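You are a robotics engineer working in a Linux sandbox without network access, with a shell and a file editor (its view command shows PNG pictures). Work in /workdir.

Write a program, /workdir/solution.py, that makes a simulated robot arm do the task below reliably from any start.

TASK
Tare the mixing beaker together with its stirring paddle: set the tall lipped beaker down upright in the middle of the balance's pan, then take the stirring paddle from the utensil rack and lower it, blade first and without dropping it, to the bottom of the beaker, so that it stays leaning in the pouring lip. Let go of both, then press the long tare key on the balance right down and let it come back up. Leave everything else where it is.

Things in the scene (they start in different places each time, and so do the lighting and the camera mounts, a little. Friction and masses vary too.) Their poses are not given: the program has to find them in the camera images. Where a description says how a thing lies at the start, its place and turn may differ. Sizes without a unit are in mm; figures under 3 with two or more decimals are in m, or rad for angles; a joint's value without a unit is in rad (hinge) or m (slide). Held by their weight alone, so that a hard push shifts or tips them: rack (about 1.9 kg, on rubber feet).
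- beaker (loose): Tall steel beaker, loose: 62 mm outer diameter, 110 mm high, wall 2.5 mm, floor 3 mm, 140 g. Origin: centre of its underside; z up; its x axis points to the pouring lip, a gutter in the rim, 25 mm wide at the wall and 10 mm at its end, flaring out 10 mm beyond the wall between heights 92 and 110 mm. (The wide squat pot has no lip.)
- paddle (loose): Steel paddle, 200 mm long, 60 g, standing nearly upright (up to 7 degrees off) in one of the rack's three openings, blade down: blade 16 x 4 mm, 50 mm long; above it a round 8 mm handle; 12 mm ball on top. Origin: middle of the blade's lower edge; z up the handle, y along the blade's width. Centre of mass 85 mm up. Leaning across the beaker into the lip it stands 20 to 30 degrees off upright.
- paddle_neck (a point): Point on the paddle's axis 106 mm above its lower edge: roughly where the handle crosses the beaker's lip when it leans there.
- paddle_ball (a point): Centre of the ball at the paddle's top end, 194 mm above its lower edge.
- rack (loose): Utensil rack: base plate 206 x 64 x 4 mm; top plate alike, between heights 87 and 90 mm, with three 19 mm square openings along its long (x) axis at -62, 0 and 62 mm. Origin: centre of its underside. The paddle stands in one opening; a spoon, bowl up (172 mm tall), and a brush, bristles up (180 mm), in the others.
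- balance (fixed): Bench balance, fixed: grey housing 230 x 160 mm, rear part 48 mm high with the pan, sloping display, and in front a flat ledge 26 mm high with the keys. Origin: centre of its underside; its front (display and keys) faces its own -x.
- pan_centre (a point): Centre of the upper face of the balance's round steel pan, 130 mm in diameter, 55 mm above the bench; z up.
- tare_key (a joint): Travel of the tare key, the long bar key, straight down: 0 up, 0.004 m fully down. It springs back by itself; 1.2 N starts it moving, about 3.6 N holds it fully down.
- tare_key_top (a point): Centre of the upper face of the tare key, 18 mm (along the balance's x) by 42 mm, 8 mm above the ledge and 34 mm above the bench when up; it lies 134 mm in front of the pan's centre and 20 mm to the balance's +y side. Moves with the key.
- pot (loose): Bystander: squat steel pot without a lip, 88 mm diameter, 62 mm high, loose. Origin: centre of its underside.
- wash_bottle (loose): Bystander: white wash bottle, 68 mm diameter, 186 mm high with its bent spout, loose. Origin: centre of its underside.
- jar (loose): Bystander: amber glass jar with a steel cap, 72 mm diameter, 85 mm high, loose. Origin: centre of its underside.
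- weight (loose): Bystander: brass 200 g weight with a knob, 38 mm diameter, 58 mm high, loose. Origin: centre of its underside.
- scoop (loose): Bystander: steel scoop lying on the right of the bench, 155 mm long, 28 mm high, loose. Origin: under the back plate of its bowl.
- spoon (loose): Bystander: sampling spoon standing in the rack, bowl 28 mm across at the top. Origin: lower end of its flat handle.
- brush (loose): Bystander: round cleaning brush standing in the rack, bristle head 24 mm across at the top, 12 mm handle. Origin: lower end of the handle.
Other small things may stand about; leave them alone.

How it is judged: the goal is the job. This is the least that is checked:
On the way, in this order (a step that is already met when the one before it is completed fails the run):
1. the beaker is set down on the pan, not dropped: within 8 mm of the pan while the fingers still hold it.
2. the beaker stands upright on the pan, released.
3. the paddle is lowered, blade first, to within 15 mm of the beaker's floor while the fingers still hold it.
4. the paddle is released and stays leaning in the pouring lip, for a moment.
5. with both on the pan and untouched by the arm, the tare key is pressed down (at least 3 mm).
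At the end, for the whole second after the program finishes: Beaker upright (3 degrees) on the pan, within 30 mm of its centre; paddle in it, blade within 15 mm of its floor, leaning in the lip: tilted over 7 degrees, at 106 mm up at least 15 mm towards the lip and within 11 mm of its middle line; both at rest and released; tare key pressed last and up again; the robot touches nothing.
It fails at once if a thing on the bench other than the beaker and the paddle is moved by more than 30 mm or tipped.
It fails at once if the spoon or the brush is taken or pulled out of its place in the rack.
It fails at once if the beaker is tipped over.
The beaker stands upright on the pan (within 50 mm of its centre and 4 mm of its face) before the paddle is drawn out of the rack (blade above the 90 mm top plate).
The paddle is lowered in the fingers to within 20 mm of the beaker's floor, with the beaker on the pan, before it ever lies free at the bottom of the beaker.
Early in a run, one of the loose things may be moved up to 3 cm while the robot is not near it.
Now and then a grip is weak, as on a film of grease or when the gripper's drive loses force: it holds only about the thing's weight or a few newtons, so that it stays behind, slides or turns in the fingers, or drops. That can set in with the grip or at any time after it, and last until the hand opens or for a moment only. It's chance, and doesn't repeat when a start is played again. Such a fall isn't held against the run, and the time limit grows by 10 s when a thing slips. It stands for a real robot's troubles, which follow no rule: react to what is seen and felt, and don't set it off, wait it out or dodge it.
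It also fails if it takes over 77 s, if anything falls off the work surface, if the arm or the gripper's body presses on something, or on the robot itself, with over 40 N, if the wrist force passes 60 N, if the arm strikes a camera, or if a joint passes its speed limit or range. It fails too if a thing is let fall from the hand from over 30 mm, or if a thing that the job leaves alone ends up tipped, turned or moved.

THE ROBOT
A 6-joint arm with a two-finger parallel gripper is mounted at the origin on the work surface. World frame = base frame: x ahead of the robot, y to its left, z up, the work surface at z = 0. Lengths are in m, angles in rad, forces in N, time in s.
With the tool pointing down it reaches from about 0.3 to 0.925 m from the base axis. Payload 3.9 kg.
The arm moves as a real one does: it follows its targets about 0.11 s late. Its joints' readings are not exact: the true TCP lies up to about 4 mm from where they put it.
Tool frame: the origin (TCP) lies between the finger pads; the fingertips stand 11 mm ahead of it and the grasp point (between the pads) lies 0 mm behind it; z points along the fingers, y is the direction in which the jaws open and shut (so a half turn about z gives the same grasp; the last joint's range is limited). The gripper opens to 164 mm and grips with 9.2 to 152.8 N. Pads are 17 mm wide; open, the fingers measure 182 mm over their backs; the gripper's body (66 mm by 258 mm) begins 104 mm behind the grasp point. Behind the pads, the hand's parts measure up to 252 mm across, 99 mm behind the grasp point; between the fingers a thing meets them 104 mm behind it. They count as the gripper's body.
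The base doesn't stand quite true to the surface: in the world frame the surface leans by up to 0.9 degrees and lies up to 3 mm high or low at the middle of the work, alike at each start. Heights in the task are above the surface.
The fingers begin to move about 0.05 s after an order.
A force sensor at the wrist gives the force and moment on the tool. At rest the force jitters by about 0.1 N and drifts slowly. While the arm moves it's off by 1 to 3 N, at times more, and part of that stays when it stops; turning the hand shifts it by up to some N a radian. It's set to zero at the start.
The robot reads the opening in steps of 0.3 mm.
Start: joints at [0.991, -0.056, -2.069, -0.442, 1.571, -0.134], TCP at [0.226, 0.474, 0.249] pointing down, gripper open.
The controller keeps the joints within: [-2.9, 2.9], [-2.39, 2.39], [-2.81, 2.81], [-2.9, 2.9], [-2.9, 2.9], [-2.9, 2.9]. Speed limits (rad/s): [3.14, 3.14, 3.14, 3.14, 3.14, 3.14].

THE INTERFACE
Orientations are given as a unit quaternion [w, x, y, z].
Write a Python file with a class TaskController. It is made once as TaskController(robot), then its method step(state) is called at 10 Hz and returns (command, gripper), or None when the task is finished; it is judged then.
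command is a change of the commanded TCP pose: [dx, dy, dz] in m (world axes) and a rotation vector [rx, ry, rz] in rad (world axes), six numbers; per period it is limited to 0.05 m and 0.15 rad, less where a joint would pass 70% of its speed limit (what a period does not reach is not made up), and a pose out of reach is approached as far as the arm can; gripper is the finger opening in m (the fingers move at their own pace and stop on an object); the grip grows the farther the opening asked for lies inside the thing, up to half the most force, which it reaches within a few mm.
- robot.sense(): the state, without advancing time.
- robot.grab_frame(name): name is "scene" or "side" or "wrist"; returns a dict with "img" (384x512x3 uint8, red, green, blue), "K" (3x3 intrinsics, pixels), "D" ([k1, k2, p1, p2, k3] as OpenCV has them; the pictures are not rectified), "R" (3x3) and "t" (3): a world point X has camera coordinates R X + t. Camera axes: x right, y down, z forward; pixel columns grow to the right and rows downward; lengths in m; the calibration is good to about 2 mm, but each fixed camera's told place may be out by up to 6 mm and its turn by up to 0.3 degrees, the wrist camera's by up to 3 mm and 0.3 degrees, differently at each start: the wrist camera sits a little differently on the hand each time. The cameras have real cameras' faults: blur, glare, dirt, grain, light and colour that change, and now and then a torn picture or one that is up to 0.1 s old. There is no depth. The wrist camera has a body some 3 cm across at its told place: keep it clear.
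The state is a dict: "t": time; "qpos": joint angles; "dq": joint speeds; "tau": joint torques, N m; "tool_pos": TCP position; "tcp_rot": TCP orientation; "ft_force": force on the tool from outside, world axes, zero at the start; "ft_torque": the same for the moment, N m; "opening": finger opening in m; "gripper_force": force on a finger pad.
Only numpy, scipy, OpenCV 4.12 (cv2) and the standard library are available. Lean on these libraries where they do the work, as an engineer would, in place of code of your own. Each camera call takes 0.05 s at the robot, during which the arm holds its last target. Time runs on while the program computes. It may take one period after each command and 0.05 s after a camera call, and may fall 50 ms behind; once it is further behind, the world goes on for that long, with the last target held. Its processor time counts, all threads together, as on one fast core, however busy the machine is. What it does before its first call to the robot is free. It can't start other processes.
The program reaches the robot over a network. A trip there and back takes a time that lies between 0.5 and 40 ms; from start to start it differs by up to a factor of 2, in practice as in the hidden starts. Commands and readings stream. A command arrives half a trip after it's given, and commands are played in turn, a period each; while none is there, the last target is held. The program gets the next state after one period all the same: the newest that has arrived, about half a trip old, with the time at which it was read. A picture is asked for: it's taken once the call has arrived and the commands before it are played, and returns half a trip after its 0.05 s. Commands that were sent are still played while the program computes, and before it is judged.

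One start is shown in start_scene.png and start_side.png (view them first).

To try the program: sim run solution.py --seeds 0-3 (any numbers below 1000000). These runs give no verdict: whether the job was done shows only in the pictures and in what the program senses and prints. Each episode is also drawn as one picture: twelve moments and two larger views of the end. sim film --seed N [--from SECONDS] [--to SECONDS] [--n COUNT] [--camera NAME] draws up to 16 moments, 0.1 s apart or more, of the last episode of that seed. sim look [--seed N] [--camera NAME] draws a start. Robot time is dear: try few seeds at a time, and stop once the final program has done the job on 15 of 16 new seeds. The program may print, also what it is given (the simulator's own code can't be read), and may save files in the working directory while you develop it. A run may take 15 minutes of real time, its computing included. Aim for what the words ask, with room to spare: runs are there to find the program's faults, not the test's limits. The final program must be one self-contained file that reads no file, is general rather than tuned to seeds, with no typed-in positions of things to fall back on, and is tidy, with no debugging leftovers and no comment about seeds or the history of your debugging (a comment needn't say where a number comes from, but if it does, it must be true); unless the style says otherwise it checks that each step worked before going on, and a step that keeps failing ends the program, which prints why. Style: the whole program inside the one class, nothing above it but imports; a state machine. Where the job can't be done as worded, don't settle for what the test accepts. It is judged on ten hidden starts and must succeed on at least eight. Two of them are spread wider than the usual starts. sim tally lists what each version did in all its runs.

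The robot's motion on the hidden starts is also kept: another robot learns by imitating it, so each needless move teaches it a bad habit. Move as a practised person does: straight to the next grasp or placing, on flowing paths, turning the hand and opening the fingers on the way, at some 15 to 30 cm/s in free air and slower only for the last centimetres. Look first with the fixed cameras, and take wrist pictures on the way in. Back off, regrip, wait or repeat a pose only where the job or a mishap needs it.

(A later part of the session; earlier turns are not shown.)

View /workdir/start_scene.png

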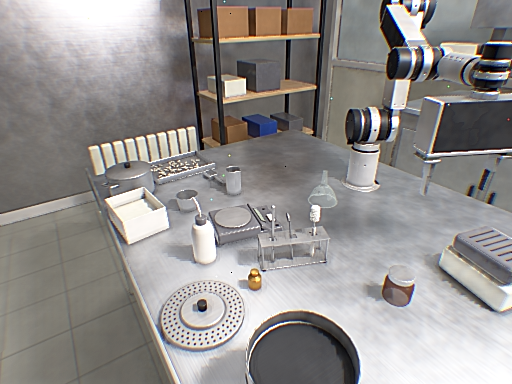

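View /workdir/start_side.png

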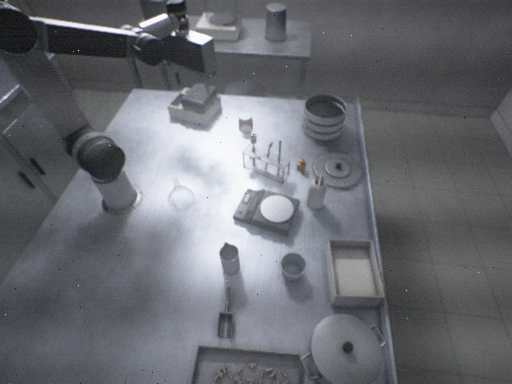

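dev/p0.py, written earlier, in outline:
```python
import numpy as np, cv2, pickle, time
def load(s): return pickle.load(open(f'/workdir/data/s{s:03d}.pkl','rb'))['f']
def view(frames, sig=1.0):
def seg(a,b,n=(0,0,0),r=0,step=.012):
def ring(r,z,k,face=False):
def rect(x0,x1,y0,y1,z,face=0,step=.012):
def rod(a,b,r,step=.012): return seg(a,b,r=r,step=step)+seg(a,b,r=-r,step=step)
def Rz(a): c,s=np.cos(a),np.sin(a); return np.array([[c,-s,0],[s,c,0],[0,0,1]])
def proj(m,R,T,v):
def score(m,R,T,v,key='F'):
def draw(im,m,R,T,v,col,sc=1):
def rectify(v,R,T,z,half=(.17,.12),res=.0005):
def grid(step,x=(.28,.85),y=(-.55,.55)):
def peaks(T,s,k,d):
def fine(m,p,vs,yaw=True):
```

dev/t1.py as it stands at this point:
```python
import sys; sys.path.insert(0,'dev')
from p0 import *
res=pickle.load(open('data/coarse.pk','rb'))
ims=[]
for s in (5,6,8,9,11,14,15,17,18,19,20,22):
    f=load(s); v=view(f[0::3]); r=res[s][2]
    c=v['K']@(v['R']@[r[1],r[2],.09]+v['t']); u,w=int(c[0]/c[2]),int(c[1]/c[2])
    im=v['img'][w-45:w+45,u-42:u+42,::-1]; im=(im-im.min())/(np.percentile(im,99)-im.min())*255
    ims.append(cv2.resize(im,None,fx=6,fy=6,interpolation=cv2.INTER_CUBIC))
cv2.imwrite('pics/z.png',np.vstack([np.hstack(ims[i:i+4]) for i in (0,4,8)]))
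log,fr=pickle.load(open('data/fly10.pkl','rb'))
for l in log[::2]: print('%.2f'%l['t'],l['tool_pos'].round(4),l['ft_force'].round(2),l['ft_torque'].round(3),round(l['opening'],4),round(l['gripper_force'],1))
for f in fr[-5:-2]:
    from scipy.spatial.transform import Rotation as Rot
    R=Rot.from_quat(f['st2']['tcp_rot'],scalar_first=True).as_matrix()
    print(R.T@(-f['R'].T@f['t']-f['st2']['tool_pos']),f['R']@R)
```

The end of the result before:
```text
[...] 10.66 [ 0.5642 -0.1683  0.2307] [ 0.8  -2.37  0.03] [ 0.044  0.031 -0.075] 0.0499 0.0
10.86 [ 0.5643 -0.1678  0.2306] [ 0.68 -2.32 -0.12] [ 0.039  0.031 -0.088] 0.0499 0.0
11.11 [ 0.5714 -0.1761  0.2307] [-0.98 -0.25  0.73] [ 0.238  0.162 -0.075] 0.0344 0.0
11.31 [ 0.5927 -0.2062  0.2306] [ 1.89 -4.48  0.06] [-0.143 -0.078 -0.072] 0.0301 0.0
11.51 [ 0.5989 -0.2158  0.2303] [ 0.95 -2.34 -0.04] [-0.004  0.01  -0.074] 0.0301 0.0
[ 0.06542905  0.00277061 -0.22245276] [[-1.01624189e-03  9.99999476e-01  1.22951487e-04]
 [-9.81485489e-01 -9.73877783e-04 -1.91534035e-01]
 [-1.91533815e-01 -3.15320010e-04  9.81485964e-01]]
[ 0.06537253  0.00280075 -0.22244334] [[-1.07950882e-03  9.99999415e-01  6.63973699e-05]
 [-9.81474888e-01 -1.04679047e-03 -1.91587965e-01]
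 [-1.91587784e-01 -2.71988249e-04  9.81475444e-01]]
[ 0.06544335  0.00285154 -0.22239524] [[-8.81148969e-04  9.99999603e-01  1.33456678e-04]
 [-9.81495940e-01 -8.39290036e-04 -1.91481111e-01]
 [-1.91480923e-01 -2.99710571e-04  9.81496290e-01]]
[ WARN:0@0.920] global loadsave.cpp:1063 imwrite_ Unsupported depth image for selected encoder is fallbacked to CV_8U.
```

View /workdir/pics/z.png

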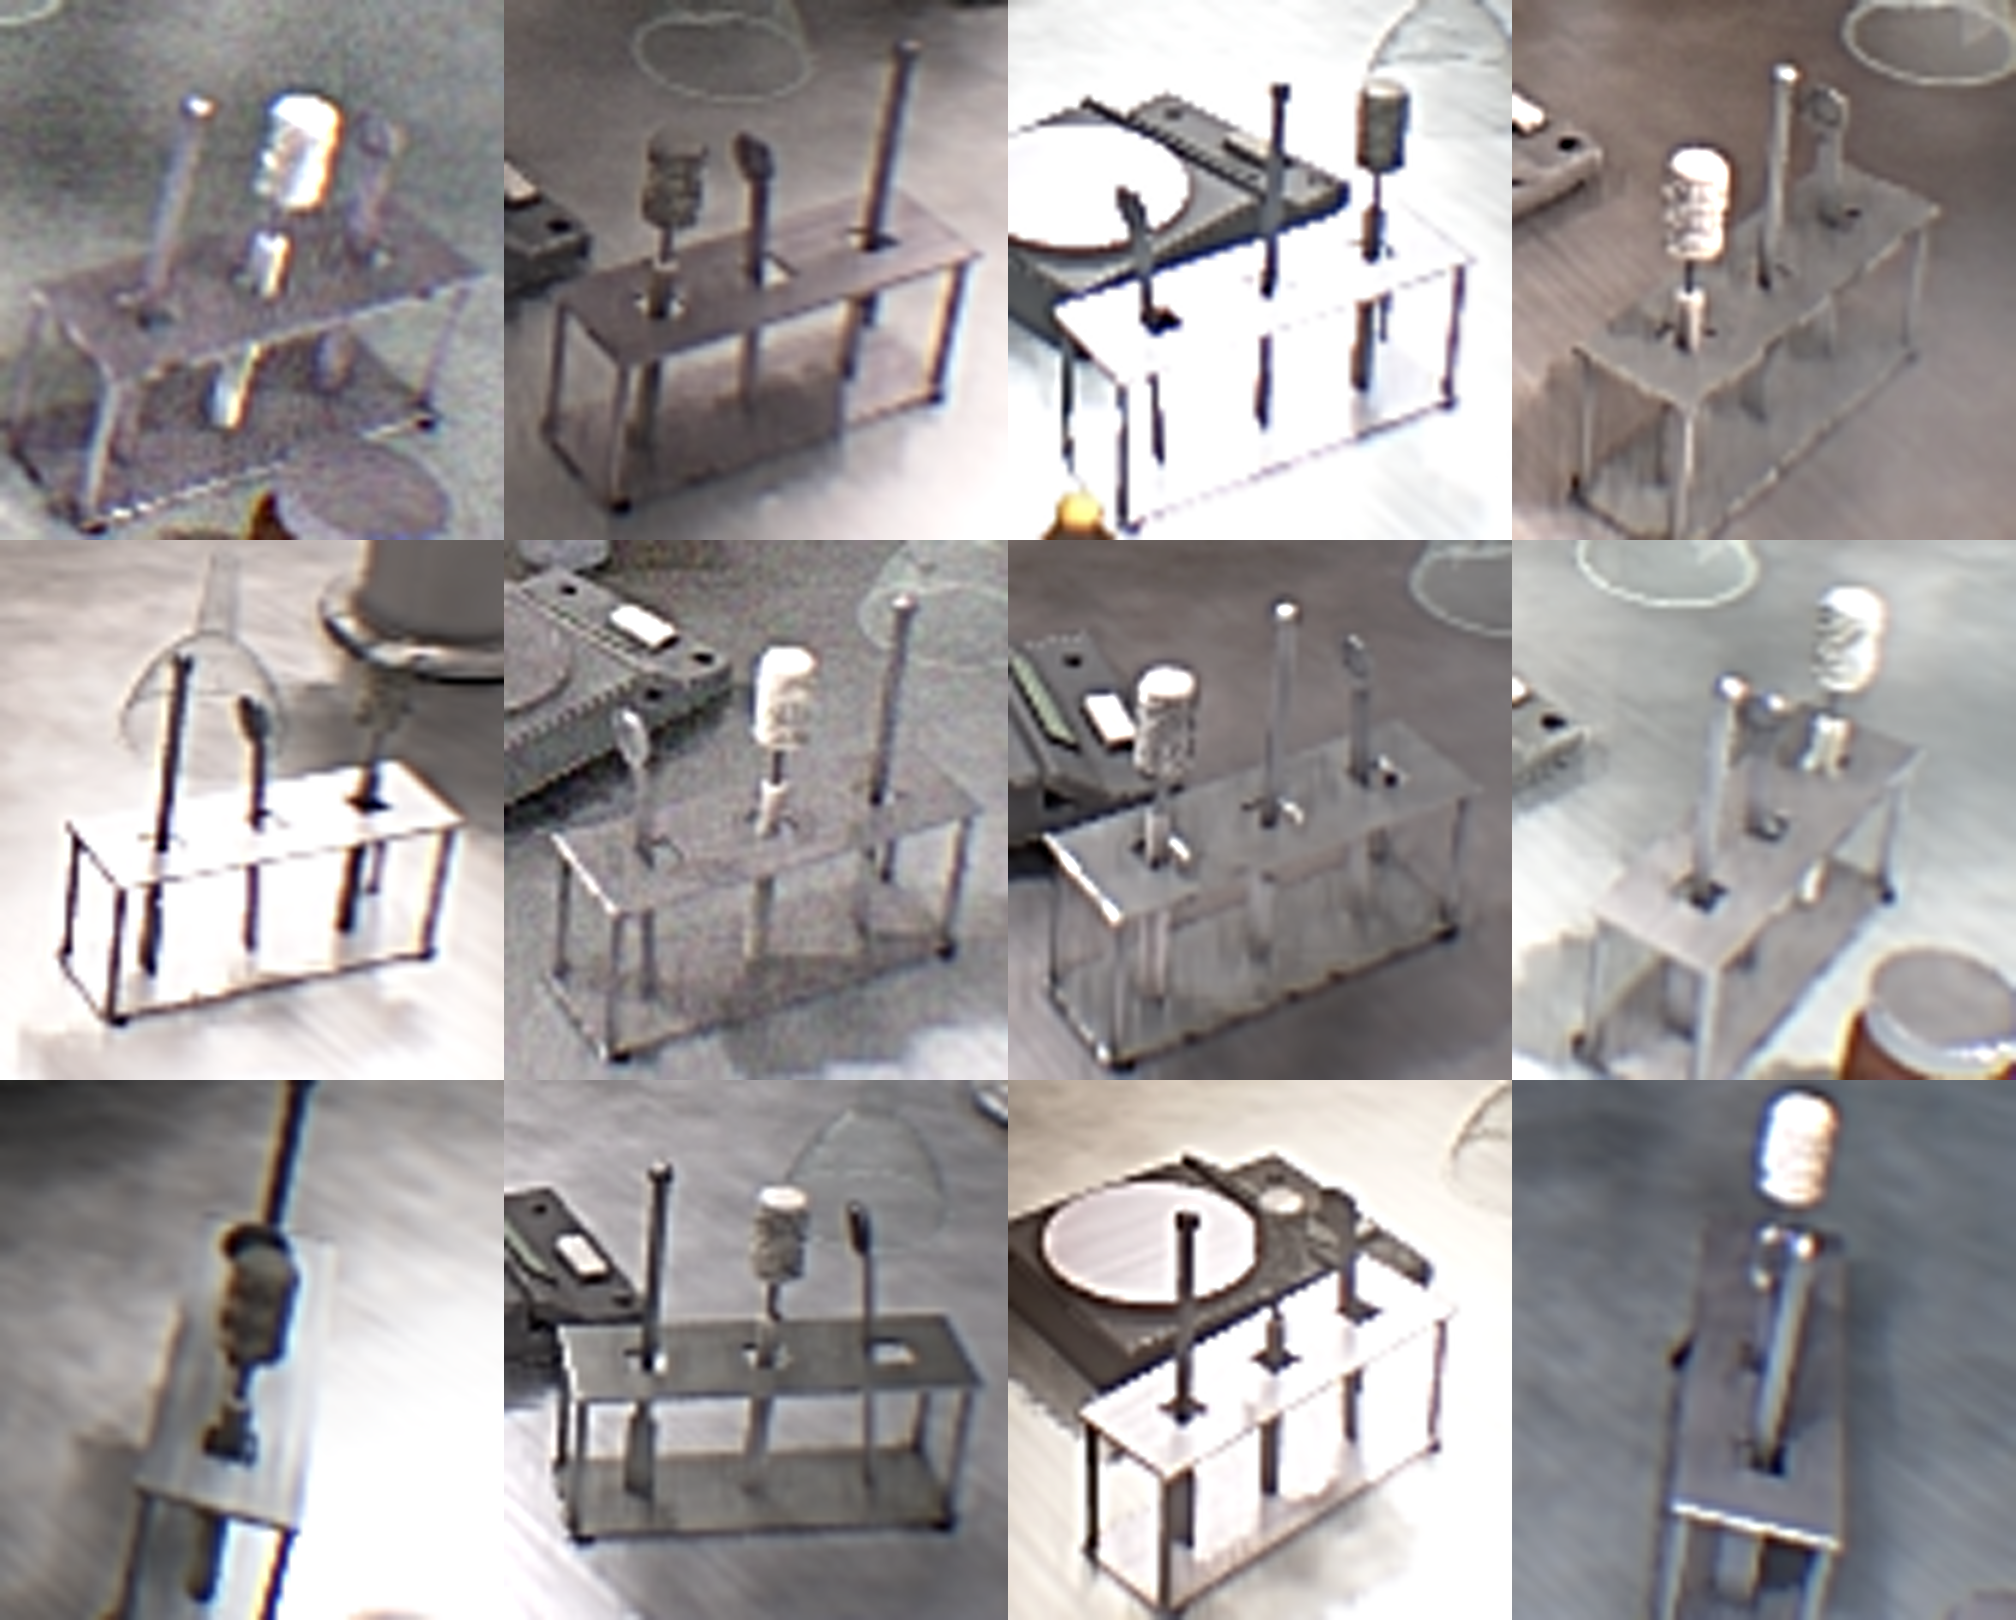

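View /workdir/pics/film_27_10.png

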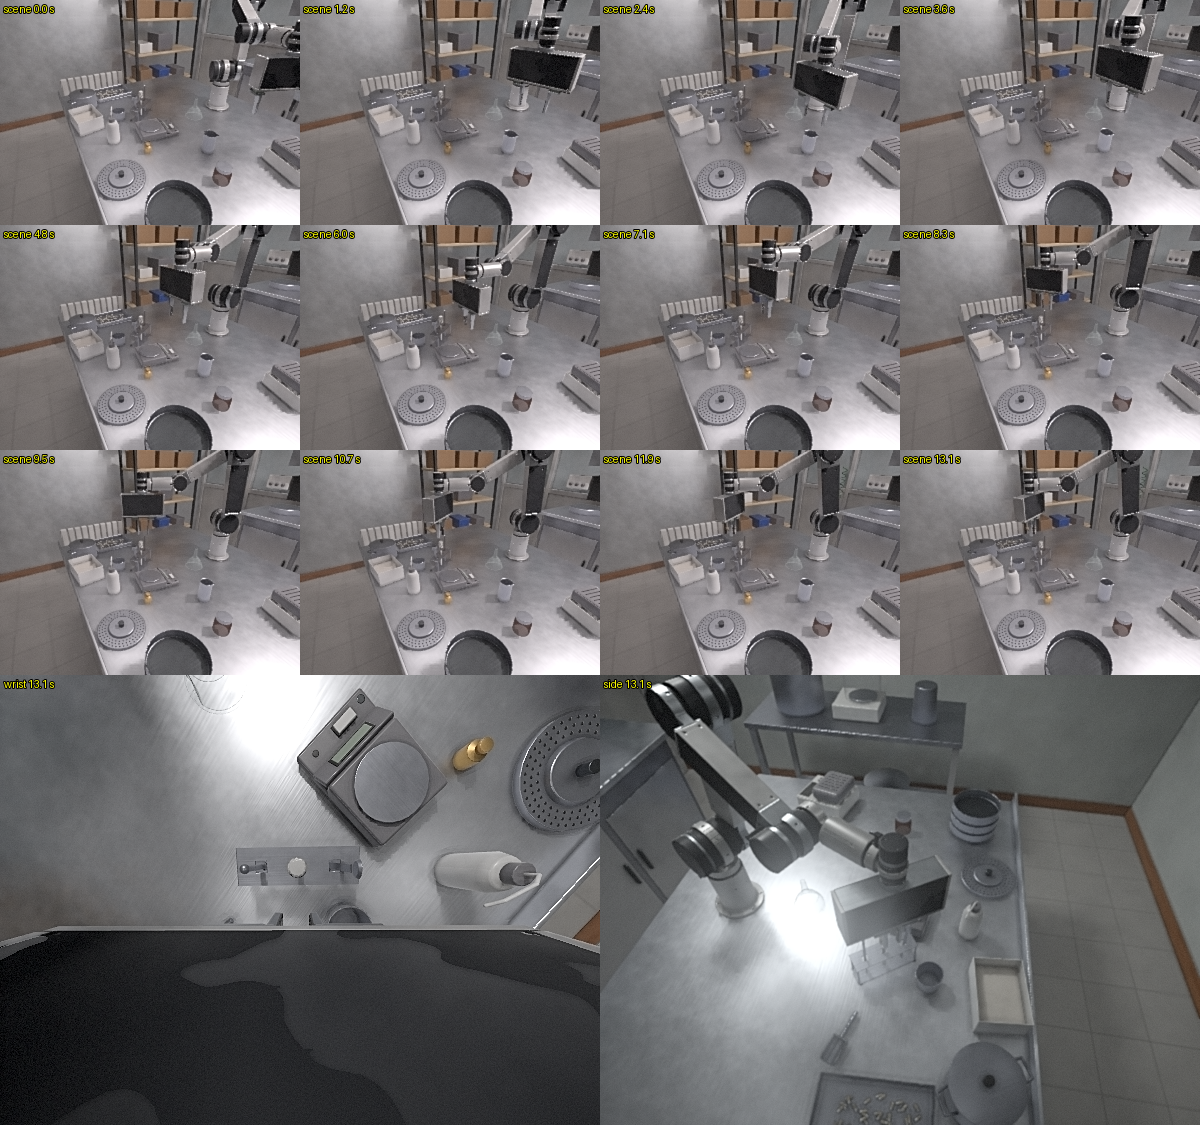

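```bash
cd /workdir; cat > dev/t1.py <<'E'
import sys; sys.path.insert(0,'dev')
from p0 import *
from scipy.spatial.transform import Rotation as Rot
rows=[]
for s in range(8):
    d=pickle.load(open(f'data/s{s:03d}.pkl','rb')); f=d['f'][2]; st=d['st']
    R=Rot.from_quat(st['tcp_rot'],scalar_first=True).as_matrix()
    im=f['img'][195:228,160:360,::-1].astype(np.float32); im=np.clip((im/255)**.6*255,0,255).astype(np.uint8)
    im=cv2.resize(im,None,fx=9,fy=6,interpolation=cv2.INTER_CUBIC)
    for sg in(-1,1):
      for P in ([.0085,sg*.082,.011],[.0085,sg*.091,.011],[.0085,sg*.082,-.011],[-.0085,sg*.082,.011]):
        c=f['K']@(f['R']@(R@P+st['tool_pos'])+f['t']); c=c[:2]/c[2]
        cv2.circle(im,(int((c[0]-160+.5)*9),int((c[1]-195+.5)*6)),2,(0,0,255),-1)
    rows.append(im)
log,fr=pickle.load(open('data/fly8.pkl','rb'))
d={f['tag']:f for f in fr}
rows.append(np.hstack([cv2.resize(d[t]['img'][198:228,235:285,::-1],None,fx=12,fy=12,interpolation=cv2.INTER_CUBIC) for t in('ba15','r90b','r90')]))
cv2.imwrite('pics/z.png',np.vstack(rows))
E
python3 dev/t1.py
```

View /workdir/pics/z.png

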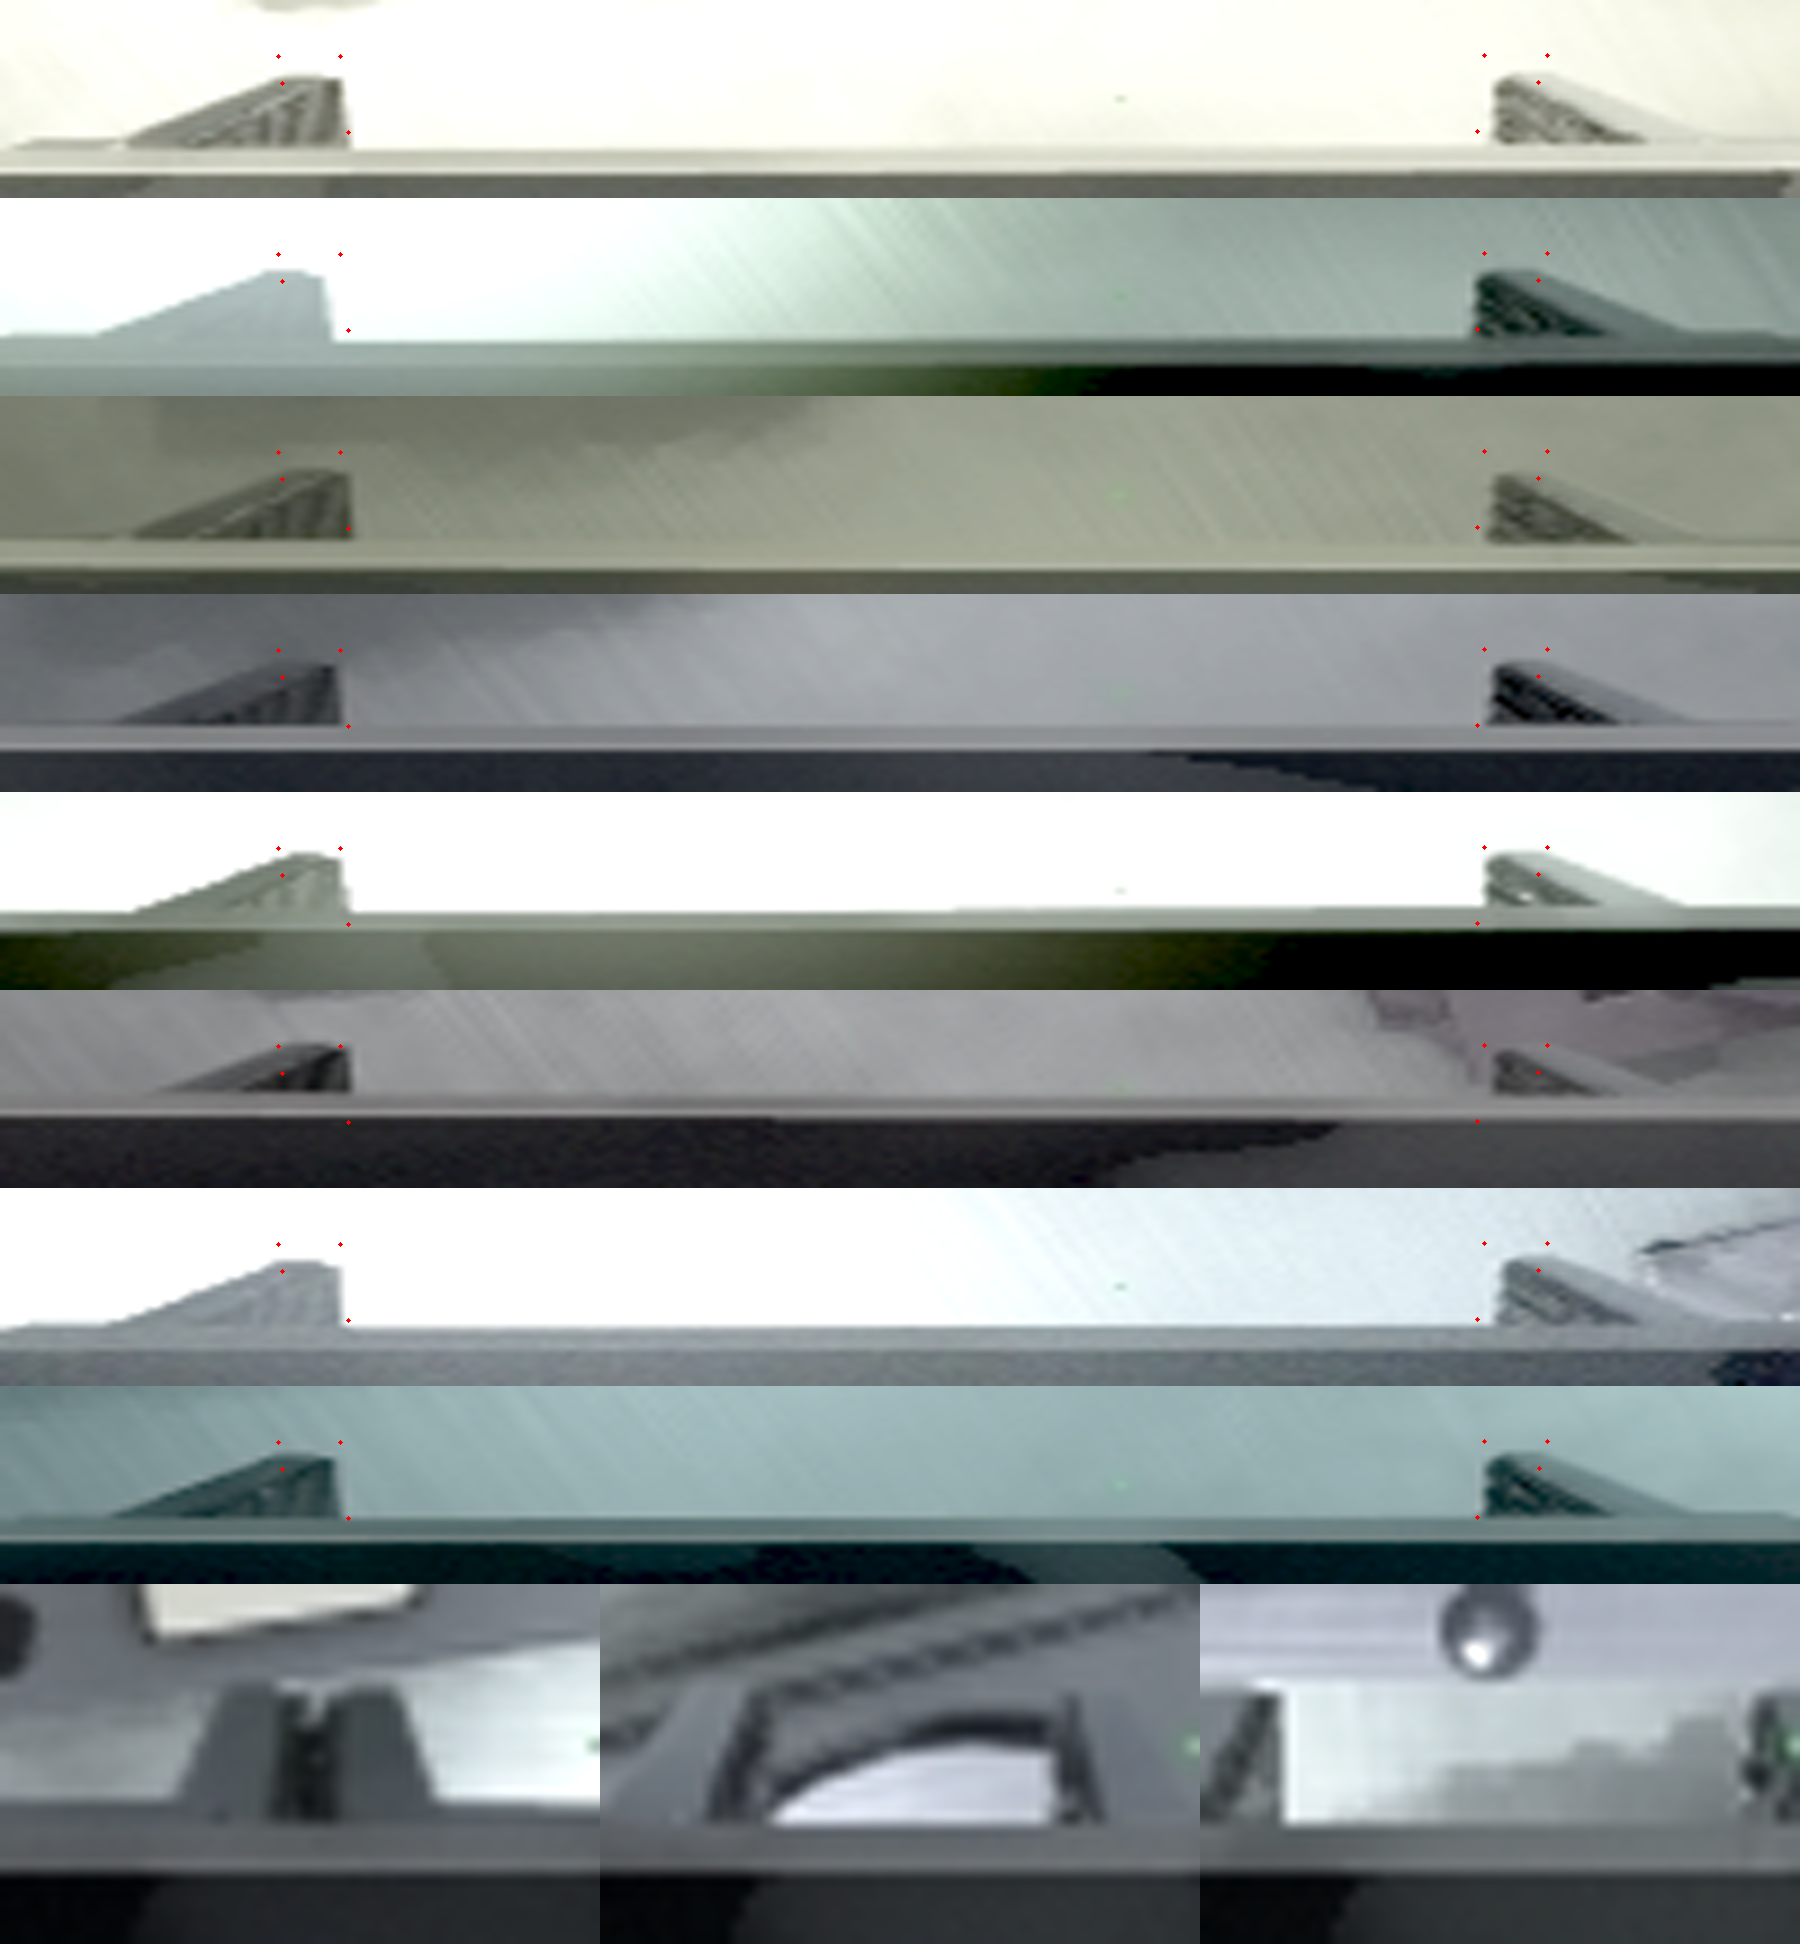

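```bash
cd /workdir; cat > dev/vis.py <<'E'
import itertools
from types import SimpleNamespace

import cv2
import numpy as np
from scipy.spatial.transform import Rotation


class V:
    # ---- wire models: rows of point (3), tangent (3), outward normal (3), silhouette radius
    @staticmethod
    def line(a, b, facing=(0, 0, 0), radius=0.0, pitch=10.0):
        a, b = np.array(a, float), np.array(b, float)
        length = np.linalg.norm(b - a)
        n = max(1, round(length / pitch))
        return [[*(a + (b - a) * (i + 0.5) / n) / 1e3, *(b - a) / length, *facing, radius / 1e3]
                for i in range(n)]

    @staticmethod
    def ring(radius, z, n, facing=0, span=(0, 360)):
        angles = np.radians(span[0] + (np.arange(n) + 0.5) / n * (span[1] - span[0]))
        return [[radius * c / 1e3, radius * s / 1e3, z / 1e3, -s, c, 0, facing * c, facing * s, 0, 0]
                for c, s in zip(np.cos(angles), np.sin(angles))]

    @classmethod
    def box(cls, x0, x1, y0, y1, z, facing=0, pitch=10.0):
        return (cls.line((x0, y0, z), (x1, y0, z), (0, -facing, 0), pitch=pitch)
                + cls.line((x0, y1, z), (x1, y1, z), (0, facing, 0), pitch=pitch)
                + cls.line((x0, y0, z), (x0, y1, z), (-facing, 0, 0), pitch=pitch)
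                + cls.line((x1, y0, z), (x1, y1, z), (facing, 0, 0), pitch=pitch))

    @classmethod
    def rod(cls, radius, z0, z1, pitch=10.0):
        return [row for r in (radius, -radius) for row in cls.line((0, 0, z0), (0, 0, z1), radius=r, pitch=pitch)]

    @staticmethod
    def ball(radius, z, n):
        return [[0, 0, z / 1e3, np.cos(a), np.sin(a), 0, 0, 0, 0, radius / 1e3]
                for a in np.arange(n) * 2 * np.pi / n]

    @classmethod
    def can(cls, radius, height):
        return cls.ring(radius - 1, height, 20) + cls.rod(radius, 5, height - 5, 12) + cls.ring(radius, 0, 16, 1)

    @classmethod
    def build_models(cls):
        line, ring, box, rod = cls.line, cls.ring, cls.box, cls.rod
        posts = [row for x in (-99, 99) for y in (-28, 28) for row in line((x, y, 5), (x, y, 85), pitch=20)]
        stems = [row for x in (-62, 0, 62) for row in line((x, 0, 95), (x, 0, 170), pitch=20)]
        holes = [row for x in (-62, 0, 62) for row in box(x - 9.5, x + 9.5, -9.5, 9.5, 89, pitch=6)]
        lip = [row for y in (-1, 1) for row in line((29, 12 * y, 110), (40, 4.5 * y, 110), pitch=3)]
        models = dict(
            beaker=cls.can(31, 110), pot=cls.can(44, 62), jar=cls.can(36, 85),
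            bottle=rod(34, 5, 110, 12) + ring(34, 0, 16, 1) + rod(14, 135, 155) + ring(14, 155, 8),
            mouth=ring(31, 110, 36) + ring(28.5, 110, 36) + ring(28.5, 3, 24, -1),
            lip=lip + line((41, -3, 110), (41, 3, 110), pitch=3),
            lip_gap=ring(30, 110, 5, span=(-14, 14)),
            pan=ring(65, 55, 30),
            balance=(ring(65, 55, 48) + box(-143, -125, -1, 41, 34, pitch=5) + box(-152, 78, -80, 80, 3, 1, 20)
                     + line((-70, 80, 48), (78, 80, 48), pitch=20) + line((-70, -80, 48), (78, -80, 48), pitch=20)
                     + line((78, -80, 48), (78, 80, 48), pitch=20) + line((-152, -80, 26), (-152, 80, 26), pitch=20)),
            pan_and_key=ring(65, 54.5, 48) + box(-143, -125, -1, 41, 34, pitch=3),
            rack=box(-103, 103, -32, 32, 89, pitch=20) + box(-103, 103, -32, 32, 3, 1, 20) + posts + stems,
            plate=box(-103, 103, -32, 32, 89.5, pitch=6) + holes,
            paddle=rod(4, 90, 186, 8) + cls.ball(6, 194, 16),
            brush=rod(12, 138, 178, 8) + ring(12, 180, 12) + rod(6, 90, 115, 12),
        )
        return {name: np.array(rows, np.float32) for name, rows in models.items()}

    @staticmethod
    def make_view(frames, wrist=False):
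        f = frames[-1]
        img = np.mean([g["img"][:232 if wrist else None] for g in frames], 0, dtype=np.float32)
        around = np.array([[1, 1, 1], [1, 0, 1], [1, 1, 1]], np.uint8)
        img = np.clip(img, cv2.erode(img, around) - 10, cv2.dilate(img, around) + 10)
        if np.any(f["D"]):
            img = cv2.undistort(img, f["K"], f["D"])
        log = cv2.GaussianBlur(np.log(img + 20), (0, 0), 0.5)
        gx, gy = (cv2.Scharr(log, cv2.CV_32F, *d, scale=1 / 32) for d in ((1, 0), (0, 1)))
        mix = np.full((1, 3), 1 / 3)
        xx, yy, xy = (cv2.transform(p, mix) for p in (gx * gx, gy * gy, gx * gy))
        tensor = cv2.GaussianBlur(cv2.merge([xx - yy, 2 * xy, xx + yy]), (0, 0), 0.6 if wrist else 0.8)
        turn, power = tensor[..., :2], tensor[..., 2:]
        floor = 3 * np.median(power[::3, ::3]) + 0.008 ** 2
        edges = turn / (power + floor)
        sharp = turn / np.sqrt(power + floor) ** 1.5 * 0.1 ** -0.5
        return SimpleNamespace(K=f["K"], R=f["R"], t=f["t"], img=img, rows=214 if wrist else len(img),
                               edges=edges, sharp=sharp, soft=cv2.GaussianBlur(edges, (0, 0), 1.3))

    @staticmethod
    def project(model, rots, origins, view):
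        turn = (view.R @ rots).astype(np.float32).reshape(-1, 3, 3).transpose(1, 0, 2)
        shift = (origins @ view.R.T + view.t).astype(np.float32).T[:, :, None]
        x, y, z = turn @ model[:, :3].T + shift
        tx, ty, tz = turn @ model[:, 3:6].T
        nx, ny, nz = turn @ model[:, 6:9].T
        seen = x * nx + y * ny + z * nz <= 0
        x, y = x / z, y / z
        dx, dy = tx - x * tz, ty - y * tz
        length = np.sqrt(dx * dx + dy * dy + 1e-9)
        dx, dy = dx / length, dy / length
        if model[:, 9].any():
            out = model[:, 9] / z * np.sqrt(1 + (x * dy - y * dx) ** 2)
            x, y = x - out * dy, y + out * dx
        K = view.K.astype(np.float32)
        return x * K[0, 0] + K[0, 2], y * K[1, 1] + K[1, 2], dx, dy, seen * np.minimum(2 * length, 1)

    @classmethod
    def match(cls, model, rots, origins, view, field="edges"):
        scores = []
        for i in range(0, len(origins), 500):
            part = slice(i, i + 500)
            u, v, dx, dy, weight = cls.project(model, rots if rots.ndim == 2 else rots[part], origins[part], view)
            e = cv2.remap(getattr(view, field), u, v, cv2.INTER_LINEAR)
            along = (e[..., 0] * (dy * dy - dx * dx) - 2 * e[..., 1] * dx * dy) * (v < view.rows)
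            scores.append((along * weight).sum(1) / (weight.sum(1) + 1e-6))
        return np.concatenate(scores)

    @staticmethod
    def upright(poses):
        poses = np.atleast_2d(poses)
        return Rotation.from_rotvec(poses[:, 3:] * [0, 0, 1]).as_matrix(), poses[:, :3]

    @staticmethod
    def lattice(centre, spans, steps):
        axes = [np.arange(-round(a / s), round(a / s) + 1) * s if a else [0.0] for a, s in zip(spans, steps)]
        return np.stack(np.meshgrid(*axes, indexing="ij"), -1).reshape(-1, len(axes)) + centre

    @classmethod
    def climb(cls, score, start, steps, rounds=3):
        best, steps = np.array(start, float), np.array(steps, float)
        for _ in range(rounds):
            for _ in range(4):
                trials = cls.lattice(best, steps, steps)
                values = score(trials)
                top = values.argmax()
                best = trials[top]
                if top == len(trials) // 2:
                    break
            steps = steps / 2
        return best, values[top]

    def fit(self, name, guess, view, reach, turn=0.0, free_z=False):
        model = self.models[name]
        def score(field):
            return lambda poses: self.match(model, *self.upright(poses), view, field)
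        step = max(0.003, reach / 10)
        trials = self.lattice(guess, (reach, reach, 0, turn), (step, step, 0, 0.04))
        pose = trials[self.match(model[::2], *self.upright(trials), view, "soft").argmax()]
        pose, _ = self.climb(score("edges"), pose, (0.002, 0.002, 0.004 * free_z, 0.02 * (turn > 0)), 1)
        pose, _ = self.climb(score("sharp"), pose, (0.001, 0.001, 0.002 * free_z, 0.01 * (turn > 0)), 3)
        return pose, score("edges")(pose)[0]

    def fingers(self, opening):
        rows = []
        for s in (-1, 1):
            y = opening * 500
            rows += self.line((8.5, s * (y + 1.5), 11), (8.5, s * (y + 7), 11), pitch=1.1)
            rows += self.line((7, s * y, 11), (-3, s * y, 11), pitch=1.5)
            rows += self.line((8.5, s * (y + 8), 8), (8.5, s * (y + 9), -20), pitch=5)
        return np.array(rows, np.float32)
E
cat > dev/t2.py <<'E'
import sys; sys.path.insert(0,'dev')
from vis import *
import pickle,time
np.set_printoptions(precision=1,suppress=True,linewidth=150)
v=V(); v.models=V.build_models()
res=pickle.load(open('data/coarse.pk','rb'))
def mm(p): return np.r_[p[:3]*1e3,np.degrees(p[3])]
for s in (8,9,10):
    log,fr=pickle.load(open(f'data/fly{s}.pkl','rb'))
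    b,ba,r=[np.array([c[1],c[2],0,c[3]]) for c in res[s]]
    print(s,mm(b),mm(ba),mm(r))
    for f in fr[:-2]:
        t0=time.time(); w=V.make_view([f],True); t1=time.time()
        st=f['st2']; R=Rotation.from_quat(st['tcp_rot'],scalar_first=True).as_matrix()
        m=v.fingers(st['opening']); w.rows=230
        T=v.lattice(np.zeros(3),(.006,.006,0),(.001,.001,0)); 
        sc=lambda d:v.match(m,R,st['tool_pos']+d@R.T,w,'sharp')
        d,q=v.climb(sc,T[sc(T).argmax()],(.0005,.0005,0)); w.rows=214
        out='%5s v=%.2f f%s %.2f'%(f['tag'],np.linalg.norm(st['tool_pos']-f['st']['tool_pos'])/(st['t']-f['st']['t']),d[:2]*1e3,q)
        t2=time.time()
        for n,g,re,tu in(('mouth',b,.035,0),('pan_and_key',ba,.02,.08),('plate',r,.02,.08)):
            p,q=v.fit(n,g,w,re,tu,True)
            out+=' | %s %.2f'%(mm(p),q) if q>.35 else ' | -'
        print(out,'%.0f %.0f'%((t1-t0)*1e3,(time.time()-t2)*1e3))
E
OMP_NUM_THREADS=1 python3 dev/t2.py
```

```text
8 [ 450. -296.    0.    0.] [569.  34.   0.   8.] [578.  212.    0.   -5.5]
   mv v=0.04 f[-1.4 -5.8] 0.82 | - | - | - 37 66
   mv v=0.11 f[ 0.8 -0.4] 0.78 | - | - | - 26 68
   mv v=0.16 f[ 3.4 -7.1] 1.30 | - | - | - 22 74
   mv v=0.22 f[ 4.  -8.5] 1.25 | - | - | [575.  223.8   9.   -5.6] 0.41 25 65
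   mv v=0.27 f[ 5.4 -9.5] 0.78 | - | - | [575.8 223.    9.   -3.4] 0.40 27 63
   mv v=0.31 f[ 4.1 -9.5] 0.63 | - | [571.5  41.    0.5   6.7] 0.54 | [575.3 223.8   9.   -4.4] 0.36 27 62
   mv v=0.34 f[ 2.8 -9.5] 0.46 | - | [570.3  41.    2.5   8. ] 0.84 | [576.  223.5   8.   -5.5] 0.39 24 57
   mv v=0.34 f[ 1.5 -5.9] 0.03 | - | [569.8  40.8   2.    8.7] 0.83 | - 26 63
   mv v=0.35 f[-0.9 -5.2] 0.01 | - | [568.8  40.    2.5   7.7] 0.84 | - 23 49
   mv v=0.34 f[ 3.3 -7.5] 0.10 | [ 471.  -294.5   -7.5    0. ] 0.57 | [568.5  39.5   2.    8.3] 0.87 | - 23 52
   mv v=0.31 f[-4.8 -8. ] 0.07 | [ 468.5 -290.5   -5.     0. ] 0.68 | [568.3  38.3   1.    8.1] 0.81 | - 28 56
   mv v=0.28 f[-5.4 -9.5] 0.38 | [ 467.3 -292.    -9.     0. ] 0.71 | [568.   38.8   0.    8.7] 0.83 | - 28 50
   mv v=0.24 f[-5.4 -9.5] 1.03 | [ 466.8 -288.5   -2.5    0. ] 0.80 | [567.5  41.8  -3.    9. ] 0.85 | [573.5 218.   -1.   -3.8] 0.36 26 49
   mv v=0.19 f[-5.2 -8.4] 1.21 | [ 466.  -288.2   -6.     0. ] 0.84 | [567.   41.   -2.    8.9] 0.86 | [572.  215.3   1.   -4.5] 0.36 29 44
   mv v=0.13 f[-5.2 -5.5] 1.19 | [ 466.  -286.7    0.5    0. ] 0.86 | [566.8  43.8  -4.5   9.4] 0.87 | [573.  216.8   0.   -3.6] 0.45 23 46
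   mv v=0.06 f[-4.1 -2.9] 1.18 | [ 465.5 -286.    -1.5    0. ] 0.88 | [566.5  44.5  -5.    9.7] 0.88 | [572.5 215.5   0.   -5.2] 0.36 24 42
  b27 v=0.00 f[-2.9  0.1] 1.18 | [ 466.  -286.2    2.5    0. ] 0.89 | [566.3  45.5  -6.    9.9] 0.88 | [572.8 218.   -2.   -4.5] 0.35 27 49
  b15 v=0.00 f[-4.   0.8] 1.17 | [ 468.5 -286.2    3.     0. ] 0.83 | [567.   45.   -3.5  10.1] 0.86 | - 28 72
  b27 v=0.00 f[-2.9  0. ] 1.18 | [ 466.3 -286.     2.5    0. ] 0.89 | [566.3  45.3  -5.5  10. ] 0.88 | [572.8 219.   -1.5  -3.1] 0.37 29 58
   mv v=0.09 f[-3.4  5. ] 1.14 | [ 466.  -286.2    0.5    0. ] 0.87 | [566.3  45.   -5.   10. ] 0.88 | [572.8 217.8   0.   -3.1] 0.37 28 45
   mv v=0.23 f[-3.5  9.5] 0.87 | [ 466.3 -286.7    0.5    0. ] 0.87 | [566.5  44.5  -4.5   9.6] 0.87 | [573.3 218.3   0.   -3.5] 0.44 22 53
   mv v=0.31 f[6.8 5.5] 0.19 | [ 465.  -289.5  -12.     0. ] 0.82 | [566.8  43.8  -4.5   9.1] 0.83 | - 22 46
   mv v=0.34 f[ 5.2 -7.9] 0.25 | [ 464.5 -294.2  -18.     0. ] 0.74 | [567.5  43.   -2.    9.4] 0.82 | - 23 47
   mv v=0.30 f[5.4 0.2] 0.15 | [ 467.5 -290.2   -3.     0. ] 0.71 | [567.8  42.8  -2.    9. ] 0.86 | [573.8 223.   -2.   -4.5] 0.38 26 44
   mv v=0.20 f[-3.   9.5] 1.17 | [ 468.5 -288.2    1.5    0. ] 0.70 | [568.5  42.3  -1.5   9. ] 0.88 | [574.8 222.   -1.   -4.8] 0.35 24 46
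   mv v=0.06 f[-3.1  2.8] 1.23 | [ 468.5 -288.     2.     0. ] 0.72 | [568.5  42.3  -1.    8.9] 0.89 | [575.3 221.3  -0.5  -4.8] 0.46 23 46
 ba27 v=0.00 f[-2.9 -0.4] 1.29 | [ 468.3 -288.5    1.5    0. ] 0.70 | [568.8  42.3  -2.5   8.9] 0.89 | [575.  221.    0.5  -4.9] 0.49 26 44
 ba15 v=0.00 f[-4.1  2.4] 0.87 | [ 468.8 -289.2    0.     0. ] 0.69 | [569.3  43.3   0.    8.9] 0.91 | [574.8 220.3   2.   -4.5] 0.62 23 48
 ba27 v=0.00 f[-4.  0.] 1.09 | [ 468.5 -288.     2.     0. ] 0.71 | [568.8  42.   -1.5   8.7] 0.89 | [575.3 221.8  -1.5  -4.8] 0.49 25 53
   r0 v=0.00 f[-2.9 -0.1] 1.17 | - | [569.8  41.   -3.5   8.6] 0.67 | [577.5 222.   -2.   -5.2] 0.54 25 52
  r90 v=0.00 f[-2.8 -0.2] 1.19 | - | - | [578.3 219.5   4.5  -4.9] 0.57 24 66
 r90b v=0.00 f[-2.8 -0.5] 0.37 | - | - | [577.8 218.8   4.5  -4.9] 0.60 24 69
9 [ 378. -226.    0.    0.] [693.  -6.   0.   7.] [588. 264.   0.  15.]
   mv v=0.05 f[ 0.1 -3.6] 0.87 | - | - | - 34 72
   mv v=0.12 f[ 2.6 -5.4] 0.80 | - | - | - 26 73
   mv v=0.19 f[ 5.  -4.4] 1.09 | - | - | [588.5 262.3   8.5  15.9] 0.39 30 59
   mv v=0.25 f[ 6.8 -7.1] 1.05 | - | - | - 26 61
   mv v=0.30 f[ 8.6 -9.5] 0.75 | - | [712.3  -7.   -6.5  10. ] 0.53 | [591.  258.    4.   15.6] 0.35 29 59
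   mv v=0.33 f[ 7.  -9.5] 0.61 | - | [699.3   4.3  15.    9.7] 0.58 | - 24 63
   mv v=0.36 f[ 4.5 -9.5] 0.37 | - | [698.3   2.   16.    9. ] 0.59 | - 26 59
   mv v=0.35 f[-0.6 -2.9] 0.09 | - | [702.5  -9.7   6.5   9. ] 0.71 | - 26 53
   mv v=0.34 f[ 0.2 -9.5] 0.35 | [ 405.5 -226.2   -0.5    0. ] 0.54 | [700.8  -9.7   7.5   8.9] 0.64 | - 29 62
   mv v=0.31 f[-1.5 -9.5] 0.48 | [ 402.3 -214.    21.     0. ] 0.72 | [697.5  -7.7  13.    9.3] 0.58 | - 26 57
   mv v=0.27 f[-2.1 -9.5] 0.97 | [ 402.5 -219.2   21.5    0. ] 0.78 | [700.5 -10.2   3.5   8.6] 0.61 | - 26 58
   mv v=0.21 f[-3.1 -8.4] 1.25 | [ 402.8 -224.    17.5    0. ] 0.76 | [699.3 -10.7   5.5   9. ] 0.61 | - 25 52
   mv v=0.15 f[-3.6 -6.1] 1.30 | [ 398. -225.  -14.    0.] 0.74 | [700.3  -9.    0.5   8.9] 0.70 | [584.3 254.5   1.5  16.7] 0.47 26 50
   mv v=0.07 f[-2.5 -1.4] 1.29 | [ 398.8 -224.2   -8.5    0. ] 0.78 | [699.5  -9.    1.5   8.7] 0.75 | [583.3 256.5   0.   17.3] 0.49 27 48
  b27 v=0.00 f[-1.6  2. ] 1.33 | [ 399.  -223.7   -4.5    0. ] 0.81 | [699.3  -8.    1.5   9. ] 0.78 | [583.3 256.3   0.   17. ] 0.51 26 54
  b15 v=0.00 f[-1.5  2.1] 1.34 | [ 398.8 -223.    -5.     0. ] 0.74 | [698.3  -8.    3.    9.4] 0.57 | - 26 70
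  b27 v=0.00 f[-1.6  2. ] 1.34 | [ 399.5 -223.2    0.     0. ] 0.82 | [699.   -8.2   2.    9. ] 0.78 | [583.  256.5   0.   17.1] 0.49 27 49
   mv v=0.10 f[-5.1  5.5] 1.28 | [ 399.5 -223.2   -3.     0. ] 0.82 | [699.3  -8.    2.5   9.1] 0.79 | [583.5 257.    0.   17.1] 0.48 26 50
   mv v=0.24 f[ 6.  -0.4] 0.13 | [ 398.5 -225.    -6.     0. ] 0.75 | [700.   -8.    2.5   8.9] 0.83 | [584.  257.8  -0.5  17.3] 0.50 27 47
   mv v=0.32 f[-6.4  1.8] 0.13 | [ 399.  -226.7   -6.     0. ] 0.38 | [701.   -8.    2.    8.7] 0.78 | [584.  257.5   0.   17.4] 0.41 26 41
   mv v=0.33 f[ 3.5 -0.8] 0.01 | - | [701.5  -8.2   2.    8.7] 0.82 | - 28 49
   mv v=0.27 f[ 3.8 -2.9] 0.01 | - | [702.   -8.7   1.5   8.7] 0.84 | - 28 54
   mv v=0.15 f[-6.6  7.1] 1.41 | - | [702.   -9.    2.5   8.7] 0.87 | - 27 52
 ba27 v=0.00 f[-1.6  1.9] 1.49 | - | [701.8  -9.5   0.5   8.4] 0.89 | - 30 66
 ba15 v=0.00 f[-2.8  2.4] 0.89 | - | [701.8  -9.    2.5   8.3] 0.91 | [585.  256.5   0.   17.6] 0.37 31 55
 ba27 v=0.00 f[-1.8  1.8] 1.35 | - | [701.8  -9.5   0.5   8.3] 0.89 | - 26 61
   r0 v=0.00 f[-1.6  1.6] 1.20 | - | [704.5  -9.7   3.5   7.4] 0.86 | [589.  256.8  -1.   15.9] 0.49 29 52
  r90 v=0.00 f[-2.8  1.6] 0.64 | - | - | [590.5 259.    6.5  16.1] 0.39 24 63
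 r90b v=0.00 f[-2.8  1.9] 0.82 | - | - | [589.5 257.8   3.5  16.4] 0.51 25 65
10 [436. 330.   0.   0.] [618.  45.   0. 350.] [ 564.  -168.     0.    35.5]
   mv v=0.08 f[-1.1 -2.6] 0.71 | [438.8 328.  -10.5   0. ] 0.44 | - | - 28 88
   mv v=0.20 f[-1.8 -8.4] 0.81 | [429. 334.   9.   0.] 0.64 | - | - 27 66
   mv v=0.27 f[-6.1 -9.5] 0.32 | [430.8 332.    4.5   0. ] 0.66 | - | - 23 66
   mv v=0.27 f[-9.5 -9.5] 0.48 | [432.5 329.    0.    0. ] 0.76 | [618.3  49.8   8.  350.1] 0.69 | - 21 50
   mv v=0.23 f[-9.1 -9.5] 0.80 | [431.  327.  -14.5   0. ] 0.80 | [620.   44.5   1.5 350.3] 0.78 | - 22 48
   mv v=0.12 f[-8.9 -5.1] 1.11 | [432.  329.3  -6.    0. ] 0.87 | [620.5  42.8   0.  349.7] 0.86 | [ 567.8 -170.5    0.    35.5] 0.36 23 49
  b27 v=0.00 f[-4.1 -1.8] 1.44 | [433.  329.3  -2.    0. ] 0.85 | [621.   43.5   0.  350. ] 0.88 | [ 571.  -165.5    2.    35.4] 0.40 25 50
  b15 v=0.00 f[-4.  -1.9] 1.43 | [433.3 330.3  -1.5   0. ] 0.61 | [620.3  44.3   1.  349.6] 0.83 | - 26 70
  b27 v=0.00 f[-4.1 -1.8] 1.45 | [439.3 309.   -4.    0. ] 0.86 | [620.8  43.3   0.  349.9] 0.88 | [ 570.5 -168.7   -0.5   35.5] 0.38 25 58
   mv v=0.11 f[-5.6 -7.4] 1.36 | [439.5 309.5  -3.    0. ] 0.87 | [620.8  43.    0.  349.9] 0.88 | [ 571.  -168.2    0.    35.6] 0.42 31 44
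   mv v=0.27 f[5.6 7.1] 0.33 | [437.3 310.  -12.    0. ] 0.84 | [620.8  42.3  -1.5 350.3] 0.86 | [ 571.8 -173.2   -4.    35.5] 0.55 25 49
   mv v=0.34 f[-5.8 -3. ] 0.34 | [437.3 311.3 -12.5   0. ] 0.63 | [620.   41.5  -2.  350.1] 0.86 | - 25 48
   mv v=0.34 f[ 5.6 -8.1] 0.23 | [441.3 305.   -0.5   0. ] 0.41 | [619.3  41.3  -2.5 350.4] 0.84 | - 27 47
   mv v=0.24 f[-7.3 -9.5] 0.62 | - | [618.5  41.5  -2.5 350.4] 0.86 | [ 567.  -171.7   -3.    35.6] 0.37 24 43
   mv v=0.07 f[-5.1 -5. ] 1.45 | - | [618.   42.   -3.5 350.6] 0.89 | [ 566.5 -170.    -2.5   35.9] 0.48 23 51
 ba27 v=0.00 f[-4.1 -1.8] 1.50 | - | [618.   42.   -4.  350.7] 0.88 | [ 566.8 -169.7   -3.    36.1] 0.54 25 49
 ba15 v=0.00 f[-4.5 -5.4] 0.89 | - | [618.5  42.3  -1.5 350.6] 0.90 | [ 567.8 -166.7    1.    36.1] 0.57 25 49
 ba27 v=0.00 f[-4.1 -1.6] 1.50 | - | [618.   42.3  -3.5 350.6] 0.88 | [ 566.3 -170.    -3.    35.8] 0.53 24 50
   r0 v=0.00 f[-4.1 -1.5] 1.57 | - | [615.   41.5  -5.  351. ] 0.89 | [ 564.  -169.5   -2.5   36.2] 0.57 26 35
  r90 v=0.00 f[-4.1 -1.5] 1.03 | - | [619.   36.3  -5.  351. ] 0.91 | [ 568.  -173.5    4.    36.4] 0.49 13 45
 r90b v=0.00 f[-4.  -1.9] 1.12 | - | [618.5  36.5  -5.5 351. ] 0.91 | [ 567.3 -174.2    0.    36.4] 0.61 24 52
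```

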